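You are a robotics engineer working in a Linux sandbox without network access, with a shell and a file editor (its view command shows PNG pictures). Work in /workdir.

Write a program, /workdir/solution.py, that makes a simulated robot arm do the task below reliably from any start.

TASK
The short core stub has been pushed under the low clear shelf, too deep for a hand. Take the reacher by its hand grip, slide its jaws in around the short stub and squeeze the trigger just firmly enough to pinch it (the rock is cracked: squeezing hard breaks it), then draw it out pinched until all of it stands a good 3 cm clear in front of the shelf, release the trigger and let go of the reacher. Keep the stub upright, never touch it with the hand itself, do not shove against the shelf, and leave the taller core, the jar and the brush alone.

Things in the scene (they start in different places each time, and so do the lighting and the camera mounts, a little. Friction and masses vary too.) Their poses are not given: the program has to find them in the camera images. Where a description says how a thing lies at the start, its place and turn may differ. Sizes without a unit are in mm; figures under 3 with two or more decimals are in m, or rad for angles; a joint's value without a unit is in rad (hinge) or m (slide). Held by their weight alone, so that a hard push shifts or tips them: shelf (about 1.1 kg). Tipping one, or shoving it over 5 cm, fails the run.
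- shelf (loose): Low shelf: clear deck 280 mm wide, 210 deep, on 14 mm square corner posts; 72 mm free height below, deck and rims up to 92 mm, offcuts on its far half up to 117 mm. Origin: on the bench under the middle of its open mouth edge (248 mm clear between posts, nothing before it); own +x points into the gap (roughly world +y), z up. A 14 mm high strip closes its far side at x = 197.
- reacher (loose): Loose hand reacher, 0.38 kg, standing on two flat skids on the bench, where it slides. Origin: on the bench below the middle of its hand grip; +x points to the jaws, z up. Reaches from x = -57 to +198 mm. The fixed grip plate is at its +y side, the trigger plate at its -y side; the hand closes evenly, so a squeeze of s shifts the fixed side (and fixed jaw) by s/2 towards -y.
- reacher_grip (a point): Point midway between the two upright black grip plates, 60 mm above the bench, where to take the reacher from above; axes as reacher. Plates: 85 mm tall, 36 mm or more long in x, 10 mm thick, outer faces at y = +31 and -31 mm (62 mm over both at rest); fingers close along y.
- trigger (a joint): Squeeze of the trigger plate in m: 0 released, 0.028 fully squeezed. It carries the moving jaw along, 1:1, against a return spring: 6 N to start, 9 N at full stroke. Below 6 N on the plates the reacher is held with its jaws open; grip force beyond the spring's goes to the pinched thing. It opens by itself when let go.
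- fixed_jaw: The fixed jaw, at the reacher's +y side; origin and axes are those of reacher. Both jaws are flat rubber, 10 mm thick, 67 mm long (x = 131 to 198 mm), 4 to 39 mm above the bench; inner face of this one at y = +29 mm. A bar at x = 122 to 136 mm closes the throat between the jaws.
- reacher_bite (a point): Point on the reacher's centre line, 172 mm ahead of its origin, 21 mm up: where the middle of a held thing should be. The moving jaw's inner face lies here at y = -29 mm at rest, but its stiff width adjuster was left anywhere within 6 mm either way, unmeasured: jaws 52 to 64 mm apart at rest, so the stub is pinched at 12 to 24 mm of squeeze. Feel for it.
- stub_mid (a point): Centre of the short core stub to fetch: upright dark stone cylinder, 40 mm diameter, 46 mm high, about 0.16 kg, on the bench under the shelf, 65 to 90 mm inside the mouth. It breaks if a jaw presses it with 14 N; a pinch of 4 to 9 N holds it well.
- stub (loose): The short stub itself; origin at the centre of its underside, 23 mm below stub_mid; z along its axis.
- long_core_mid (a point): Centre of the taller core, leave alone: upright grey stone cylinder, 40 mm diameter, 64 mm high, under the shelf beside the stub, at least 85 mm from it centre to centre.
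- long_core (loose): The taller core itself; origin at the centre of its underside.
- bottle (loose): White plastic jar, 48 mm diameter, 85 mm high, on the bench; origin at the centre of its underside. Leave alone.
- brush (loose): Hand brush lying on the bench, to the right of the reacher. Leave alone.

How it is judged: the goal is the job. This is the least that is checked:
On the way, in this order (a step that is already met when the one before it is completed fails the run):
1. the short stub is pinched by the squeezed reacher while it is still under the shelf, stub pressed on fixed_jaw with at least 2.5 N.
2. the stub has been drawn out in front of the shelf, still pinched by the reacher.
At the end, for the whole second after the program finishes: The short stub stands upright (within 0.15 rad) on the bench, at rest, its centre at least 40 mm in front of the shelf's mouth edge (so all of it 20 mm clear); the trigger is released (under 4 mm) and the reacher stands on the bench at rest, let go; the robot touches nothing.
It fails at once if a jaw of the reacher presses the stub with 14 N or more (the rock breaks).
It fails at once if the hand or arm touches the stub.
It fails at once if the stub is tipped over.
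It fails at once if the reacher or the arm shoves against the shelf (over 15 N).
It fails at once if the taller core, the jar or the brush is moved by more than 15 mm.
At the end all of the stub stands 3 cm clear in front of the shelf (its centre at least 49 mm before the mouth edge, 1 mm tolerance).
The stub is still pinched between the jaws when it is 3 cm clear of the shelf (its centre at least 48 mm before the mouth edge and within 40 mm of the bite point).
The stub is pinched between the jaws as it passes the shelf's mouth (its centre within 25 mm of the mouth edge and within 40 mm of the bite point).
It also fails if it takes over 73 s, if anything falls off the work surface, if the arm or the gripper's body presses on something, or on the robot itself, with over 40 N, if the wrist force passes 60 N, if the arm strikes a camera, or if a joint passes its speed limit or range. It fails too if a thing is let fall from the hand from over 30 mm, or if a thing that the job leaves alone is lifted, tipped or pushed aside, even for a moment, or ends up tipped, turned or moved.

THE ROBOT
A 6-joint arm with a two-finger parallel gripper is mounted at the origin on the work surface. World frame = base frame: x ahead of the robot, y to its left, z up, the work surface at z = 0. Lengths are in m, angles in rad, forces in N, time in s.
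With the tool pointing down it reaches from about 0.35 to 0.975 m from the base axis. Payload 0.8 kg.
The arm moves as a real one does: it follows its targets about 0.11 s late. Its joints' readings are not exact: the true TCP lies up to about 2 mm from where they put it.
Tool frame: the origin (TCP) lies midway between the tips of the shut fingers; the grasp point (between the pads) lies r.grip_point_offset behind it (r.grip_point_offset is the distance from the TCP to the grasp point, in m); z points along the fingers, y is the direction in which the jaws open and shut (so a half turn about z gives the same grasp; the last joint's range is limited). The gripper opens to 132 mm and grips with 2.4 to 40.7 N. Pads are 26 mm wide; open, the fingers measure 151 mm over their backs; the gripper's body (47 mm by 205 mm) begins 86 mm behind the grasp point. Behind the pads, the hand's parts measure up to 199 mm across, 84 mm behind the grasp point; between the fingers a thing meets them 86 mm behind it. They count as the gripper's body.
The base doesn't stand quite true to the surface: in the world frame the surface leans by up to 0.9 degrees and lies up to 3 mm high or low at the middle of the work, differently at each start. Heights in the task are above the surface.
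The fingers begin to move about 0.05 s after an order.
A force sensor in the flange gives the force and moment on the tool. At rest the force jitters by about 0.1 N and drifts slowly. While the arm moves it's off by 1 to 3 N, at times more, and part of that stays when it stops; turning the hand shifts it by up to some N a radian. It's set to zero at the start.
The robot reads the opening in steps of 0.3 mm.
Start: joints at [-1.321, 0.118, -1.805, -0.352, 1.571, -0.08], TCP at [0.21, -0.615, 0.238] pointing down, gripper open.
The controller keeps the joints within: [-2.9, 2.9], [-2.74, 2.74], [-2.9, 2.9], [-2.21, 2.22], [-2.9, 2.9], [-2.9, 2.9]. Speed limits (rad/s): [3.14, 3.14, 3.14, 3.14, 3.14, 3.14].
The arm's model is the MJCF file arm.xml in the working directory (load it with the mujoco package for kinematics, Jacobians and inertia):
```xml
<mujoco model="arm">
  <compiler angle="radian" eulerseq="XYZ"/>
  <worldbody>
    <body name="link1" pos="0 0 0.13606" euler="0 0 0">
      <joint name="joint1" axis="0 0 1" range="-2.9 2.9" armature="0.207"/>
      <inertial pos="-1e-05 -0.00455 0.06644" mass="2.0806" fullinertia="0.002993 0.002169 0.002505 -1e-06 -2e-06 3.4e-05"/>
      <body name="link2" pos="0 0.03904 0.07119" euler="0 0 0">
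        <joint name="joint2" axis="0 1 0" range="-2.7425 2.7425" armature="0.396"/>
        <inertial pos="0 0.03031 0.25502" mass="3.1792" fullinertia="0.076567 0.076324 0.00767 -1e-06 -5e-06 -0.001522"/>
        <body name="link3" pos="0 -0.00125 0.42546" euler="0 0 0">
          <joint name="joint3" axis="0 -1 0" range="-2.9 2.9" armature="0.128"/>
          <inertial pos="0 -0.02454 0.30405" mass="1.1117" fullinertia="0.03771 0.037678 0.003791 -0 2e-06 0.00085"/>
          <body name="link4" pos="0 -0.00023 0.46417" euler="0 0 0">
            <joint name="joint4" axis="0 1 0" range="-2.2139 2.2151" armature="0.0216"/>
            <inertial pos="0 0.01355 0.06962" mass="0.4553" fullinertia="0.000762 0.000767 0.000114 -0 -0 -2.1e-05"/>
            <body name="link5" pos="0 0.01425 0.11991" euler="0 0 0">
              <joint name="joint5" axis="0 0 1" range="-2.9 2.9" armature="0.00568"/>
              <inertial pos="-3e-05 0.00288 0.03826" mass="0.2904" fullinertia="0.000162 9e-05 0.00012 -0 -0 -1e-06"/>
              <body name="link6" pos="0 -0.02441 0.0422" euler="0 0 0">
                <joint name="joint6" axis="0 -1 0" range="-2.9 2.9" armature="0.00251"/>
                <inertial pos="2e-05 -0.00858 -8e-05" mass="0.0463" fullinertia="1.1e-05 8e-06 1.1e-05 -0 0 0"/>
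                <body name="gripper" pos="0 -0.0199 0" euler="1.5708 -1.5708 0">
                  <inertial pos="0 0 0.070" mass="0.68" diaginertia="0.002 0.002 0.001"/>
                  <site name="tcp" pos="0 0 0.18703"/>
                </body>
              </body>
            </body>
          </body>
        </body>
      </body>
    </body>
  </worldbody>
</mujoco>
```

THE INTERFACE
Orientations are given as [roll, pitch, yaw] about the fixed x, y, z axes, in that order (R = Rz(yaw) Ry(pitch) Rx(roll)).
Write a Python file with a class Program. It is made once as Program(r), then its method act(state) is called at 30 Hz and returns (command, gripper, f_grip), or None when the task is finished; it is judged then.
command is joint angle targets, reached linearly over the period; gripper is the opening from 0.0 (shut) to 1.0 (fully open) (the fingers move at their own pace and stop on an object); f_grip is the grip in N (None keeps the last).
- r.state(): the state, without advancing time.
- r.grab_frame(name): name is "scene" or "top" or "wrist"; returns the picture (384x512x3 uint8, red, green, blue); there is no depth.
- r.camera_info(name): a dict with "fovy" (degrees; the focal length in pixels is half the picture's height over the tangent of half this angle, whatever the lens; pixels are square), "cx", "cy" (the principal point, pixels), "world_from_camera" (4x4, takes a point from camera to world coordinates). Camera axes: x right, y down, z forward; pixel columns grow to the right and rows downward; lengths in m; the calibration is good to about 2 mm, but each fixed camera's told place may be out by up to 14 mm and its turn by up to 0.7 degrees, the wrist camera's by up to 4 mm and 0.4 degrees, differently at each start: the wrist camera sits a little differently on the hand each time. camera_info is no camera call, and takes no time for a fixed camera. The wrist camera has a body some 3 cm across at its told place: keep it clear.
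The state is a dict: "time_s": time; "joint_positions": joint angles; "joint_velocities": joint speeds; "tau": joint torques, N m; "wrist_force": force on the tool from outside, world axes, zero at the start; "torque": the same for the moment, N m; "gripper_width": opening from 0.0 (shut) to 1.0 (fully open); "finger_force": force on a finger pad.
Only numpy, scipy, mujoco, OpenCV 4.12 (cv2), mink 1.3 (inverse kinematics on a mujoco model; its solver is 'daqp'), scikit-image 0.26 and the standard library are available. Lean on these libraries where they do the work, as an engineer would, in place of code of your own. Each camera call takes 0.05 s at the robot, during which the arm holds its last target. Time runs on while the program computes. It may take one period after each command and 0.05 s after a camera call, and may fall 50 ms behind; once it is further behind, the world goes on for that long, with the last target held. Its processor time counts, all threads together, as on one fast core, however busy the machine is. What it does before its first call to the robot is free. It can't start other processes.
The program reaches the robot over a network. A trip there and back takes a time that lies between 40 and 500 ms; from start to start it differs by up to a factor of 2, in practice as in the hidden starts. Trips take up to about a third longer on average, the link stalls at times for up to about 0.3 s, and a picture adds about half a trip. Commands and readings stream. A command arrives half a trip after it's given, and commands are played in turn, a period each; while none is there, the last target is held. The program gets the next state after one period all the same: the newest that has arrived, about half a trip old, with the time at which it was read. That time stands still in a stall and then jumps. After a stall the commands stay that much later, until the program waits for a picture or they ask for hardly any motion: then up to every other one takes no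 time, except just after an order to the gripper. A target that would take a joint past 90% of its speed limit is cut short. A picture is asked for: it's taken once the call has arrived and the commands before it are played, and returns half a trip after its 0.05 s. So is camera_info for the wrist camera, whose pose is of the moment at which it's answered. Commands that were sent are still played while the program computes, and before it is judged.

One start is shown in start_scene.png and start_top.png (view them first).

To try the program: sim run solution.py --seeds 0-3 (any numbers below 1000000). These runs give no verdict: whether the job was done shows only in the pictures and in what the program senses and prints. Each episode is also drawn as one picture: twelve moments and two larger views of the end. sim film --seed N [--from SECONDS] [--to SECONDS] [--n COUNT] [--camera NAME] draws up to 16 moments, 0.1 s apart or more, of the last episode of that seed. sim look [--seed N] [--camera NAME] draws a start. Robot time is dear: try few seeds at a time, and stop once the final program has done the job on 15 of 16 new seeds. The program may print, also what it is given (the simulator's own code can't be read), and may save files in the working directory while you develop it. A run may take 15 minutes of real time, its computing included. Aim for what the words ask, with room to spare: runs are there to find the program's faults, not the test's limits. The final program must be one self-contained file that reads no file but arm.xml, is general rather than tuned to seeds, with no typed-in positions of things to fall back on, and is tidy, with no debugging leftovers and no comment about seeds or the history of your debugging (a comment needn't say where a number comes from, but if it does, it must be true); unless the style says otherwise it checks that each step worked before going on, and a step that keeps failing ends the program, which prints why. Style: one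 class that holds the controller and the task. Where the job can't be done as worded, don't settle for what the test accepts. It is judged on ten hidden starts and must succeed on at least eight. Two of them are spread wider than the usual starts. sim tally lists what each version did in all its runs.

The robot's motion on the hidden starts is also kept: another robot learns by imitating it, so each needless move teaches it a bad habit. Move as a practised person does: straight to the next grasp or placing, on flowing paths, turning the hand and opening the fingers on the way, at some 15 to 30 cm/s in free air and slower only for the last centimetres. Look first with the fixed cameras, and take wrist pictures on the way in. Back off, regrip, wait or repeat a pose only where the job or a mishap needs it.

View /workdir/start_scene.png

View /workdir/start_top.png

```bash
cd /workdir; ls -la; sim --help; nproc; python -V
```

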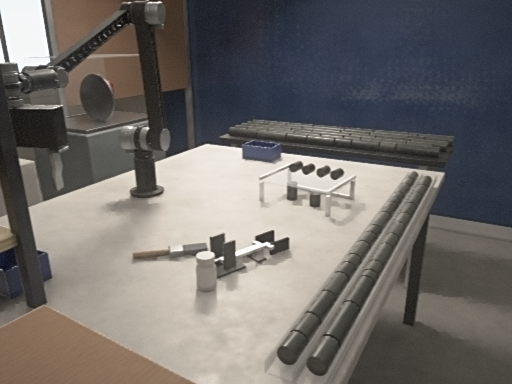

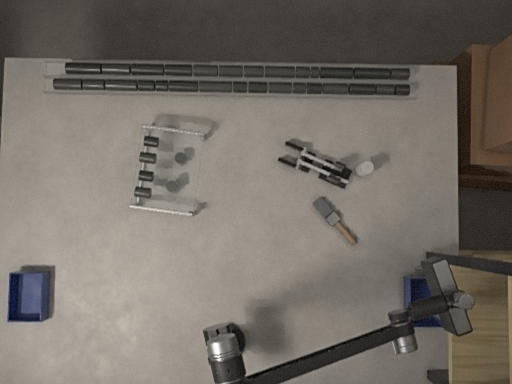

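```text
total 520
drwxr-xr-x  3 agent agent   4096 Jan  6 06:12 .
drwxr-xr-x 23 root  root    4096 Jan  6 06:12 ..
-rw-r--r--  1 agent agent   2073 Jan  1  1970 arm.xml
drwxr-xr-x  2 agent agent   4096 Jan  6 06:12 pics
-rw-r--r--  1 agent agent 261694 Jan  1  1970 start_scene.png
-rw-r--r--  1 agent agent 250628 Jan  1  1970 start_top.png
usage: sim [-h] {run,look,film,tally} ...

positional arguments:
  {run,look,film,tally}

options:
  -h, --help            show this help message and exit
4
Python 3.13.15
```

```bash
cd /workdir; sim run --help; sim look --help; sim film --help; sim tally; ls pics; for s in 1 2; do sim look --seed $s; done; ls -R pics
```

```text
usage: sim run [-h] [--seeds SEEDS] [--film] program

positional arguments:
  program

options:
  -h, --help     show this help message and exit
  --seeds SEEDS
  --film
usage: sim look [-h] [--seed SEED] [--camera CAMERA]

options:
  -h, --help       show this help message and exit
  --seed SEED
  --camera CAMERA
usage: sim film [-h] [--seed SEED] [--from START] [--to STOP] [--n N]
                [--camera CAMERA]

options:
  -h, --help       show this help message and exit
  --seed SEED
  --from START
  --to STOP
  --n N
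  --camera CAMERA
no runs yet
picture: /workdir/pics/look_1.png
picture: /workdir/pics/look_2.png
pics:
look_1.png
look_2.png
```

View /workdir/pics/look_1.png

View /workdir/pics/look_2.png

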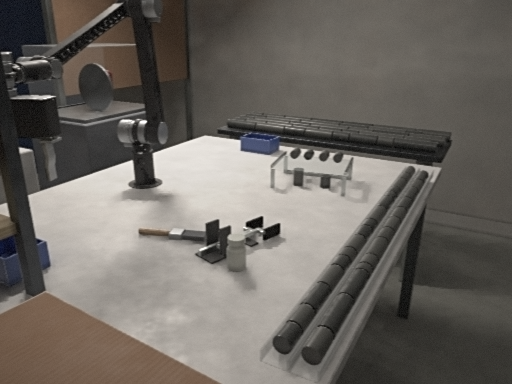

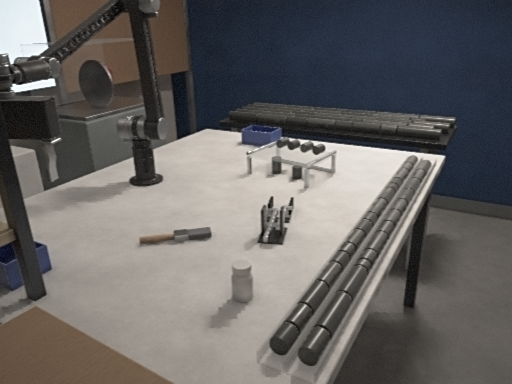

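```bash
cd /workdir; mkdir -p dev data; cat > dev/probe.py <<'E'
import numpy as np, pickle, time
class Program:
    def __init__(s,r):
        s.r=r; d={}
        print(r.grip_point_offset,[a for a in dir(r) if not a.startswith('_')])
        for n in ('scene','top','wrist'):
            t=r.state()['time_s']
            d[n]=(r.grab_frame(n),r.camera_info(n)); print(n,t,r.state()['time_s'],d[n][1])
        d['state']=r.state(); print(d['state'])
        pickle.dump(d,open('data/probe_%d.pkl'%(time.time()*1000%1e8),'wb'))
    def act(s,st): return None
E
sim run dev/probe.py --seeds 0; ls data pics
```

```text
seed 0: ran (2.25 s)
  peaks (forces smoothed over 0.04 s; joint_speed as a share of its limit): {'wrist_N': 0.59, 'joint_speed': 0.01}
  printed:
    0.0115 ['Unreachable', 'camera_info', 'grab_frame', 'grip_point_offset', 'state']
    scene 0.0 0.1833 {'fovy': 47.0419912652405, 'cx': 253.04261191137823, 'cy': 198.51923713166335, 'world_from_camera': array([[ 0.87521227,  0.18248706, -0.44799771,  1.13823392],
           [ 0.48372223, -0.32243092,  0.81366523, -1.20433519],
           [ 0.00403506, -0.92883625, -0.37046855,  0.58871398],
           [ 0.        ,  0.        ,  0.        ,  1.        ]])}
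    top 0.1833 0.45 {'fovy': 40.453652134176004, 'cx': 252.37551498844732, 'cy': 190.89023245093432, 'world_from_camera': array([[-0.01304322, -0.99688346,  0.07780254,  0.3971439 ],
           [-0.99988189,  0.01363582,  0.00709034, -0.10594398],
           [-0.00812914, -0.07770087, -0.99694358,  1.78960622],
           [ 0.        ,  0.        ,  0.        ,  1.        ]])}
    wrist 0.45 0.8833 {'fovy': 70.2144627414441, 'cx': 254.09081953394494, 'cy': 192.9079788976265, 'world_from_camera': array([[-0.94559199, -0.30948204, -0.10038257,  0.25848206],
           [-0.32534646,  0.89721827,  0.29857841, -0.68915826],
           [-0.00233958,  0.31499246, -0.94909129,  0.39563473],
           [ 0.        ,  0.        ,  0.        ,  1.        ]])}
    {'time_s': 0.8833, 'joint_positions': array([-1.31897464,  0.12540486, -1.80500817, -0.33766097,  1.57205887,
           -0.07997625]), 'joint_velocities': array([-0.00044934,  0.00530442, -0.01172113,  0.01210377, -0.0009333 ,
            0.00111659]), 'tau': array([-1.92887217e-02, -1.20425955e+01,  1.42189156e+01, -1.71557359e+00,
           -1.98568878e-02,  7.22469407e-03]), 'wrist_force': array([-0.08630995, -0.13505078,  0.4081586 ]), 'torque': array([-0.01225346, -0.01633109, -0.0048088 ]), 'finger_force': 0.0, 'gripper_width': 1.0008689738552214}
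1 run
data:
probe_16009384.pkl

pics:
look_1.png
look_2.png
```

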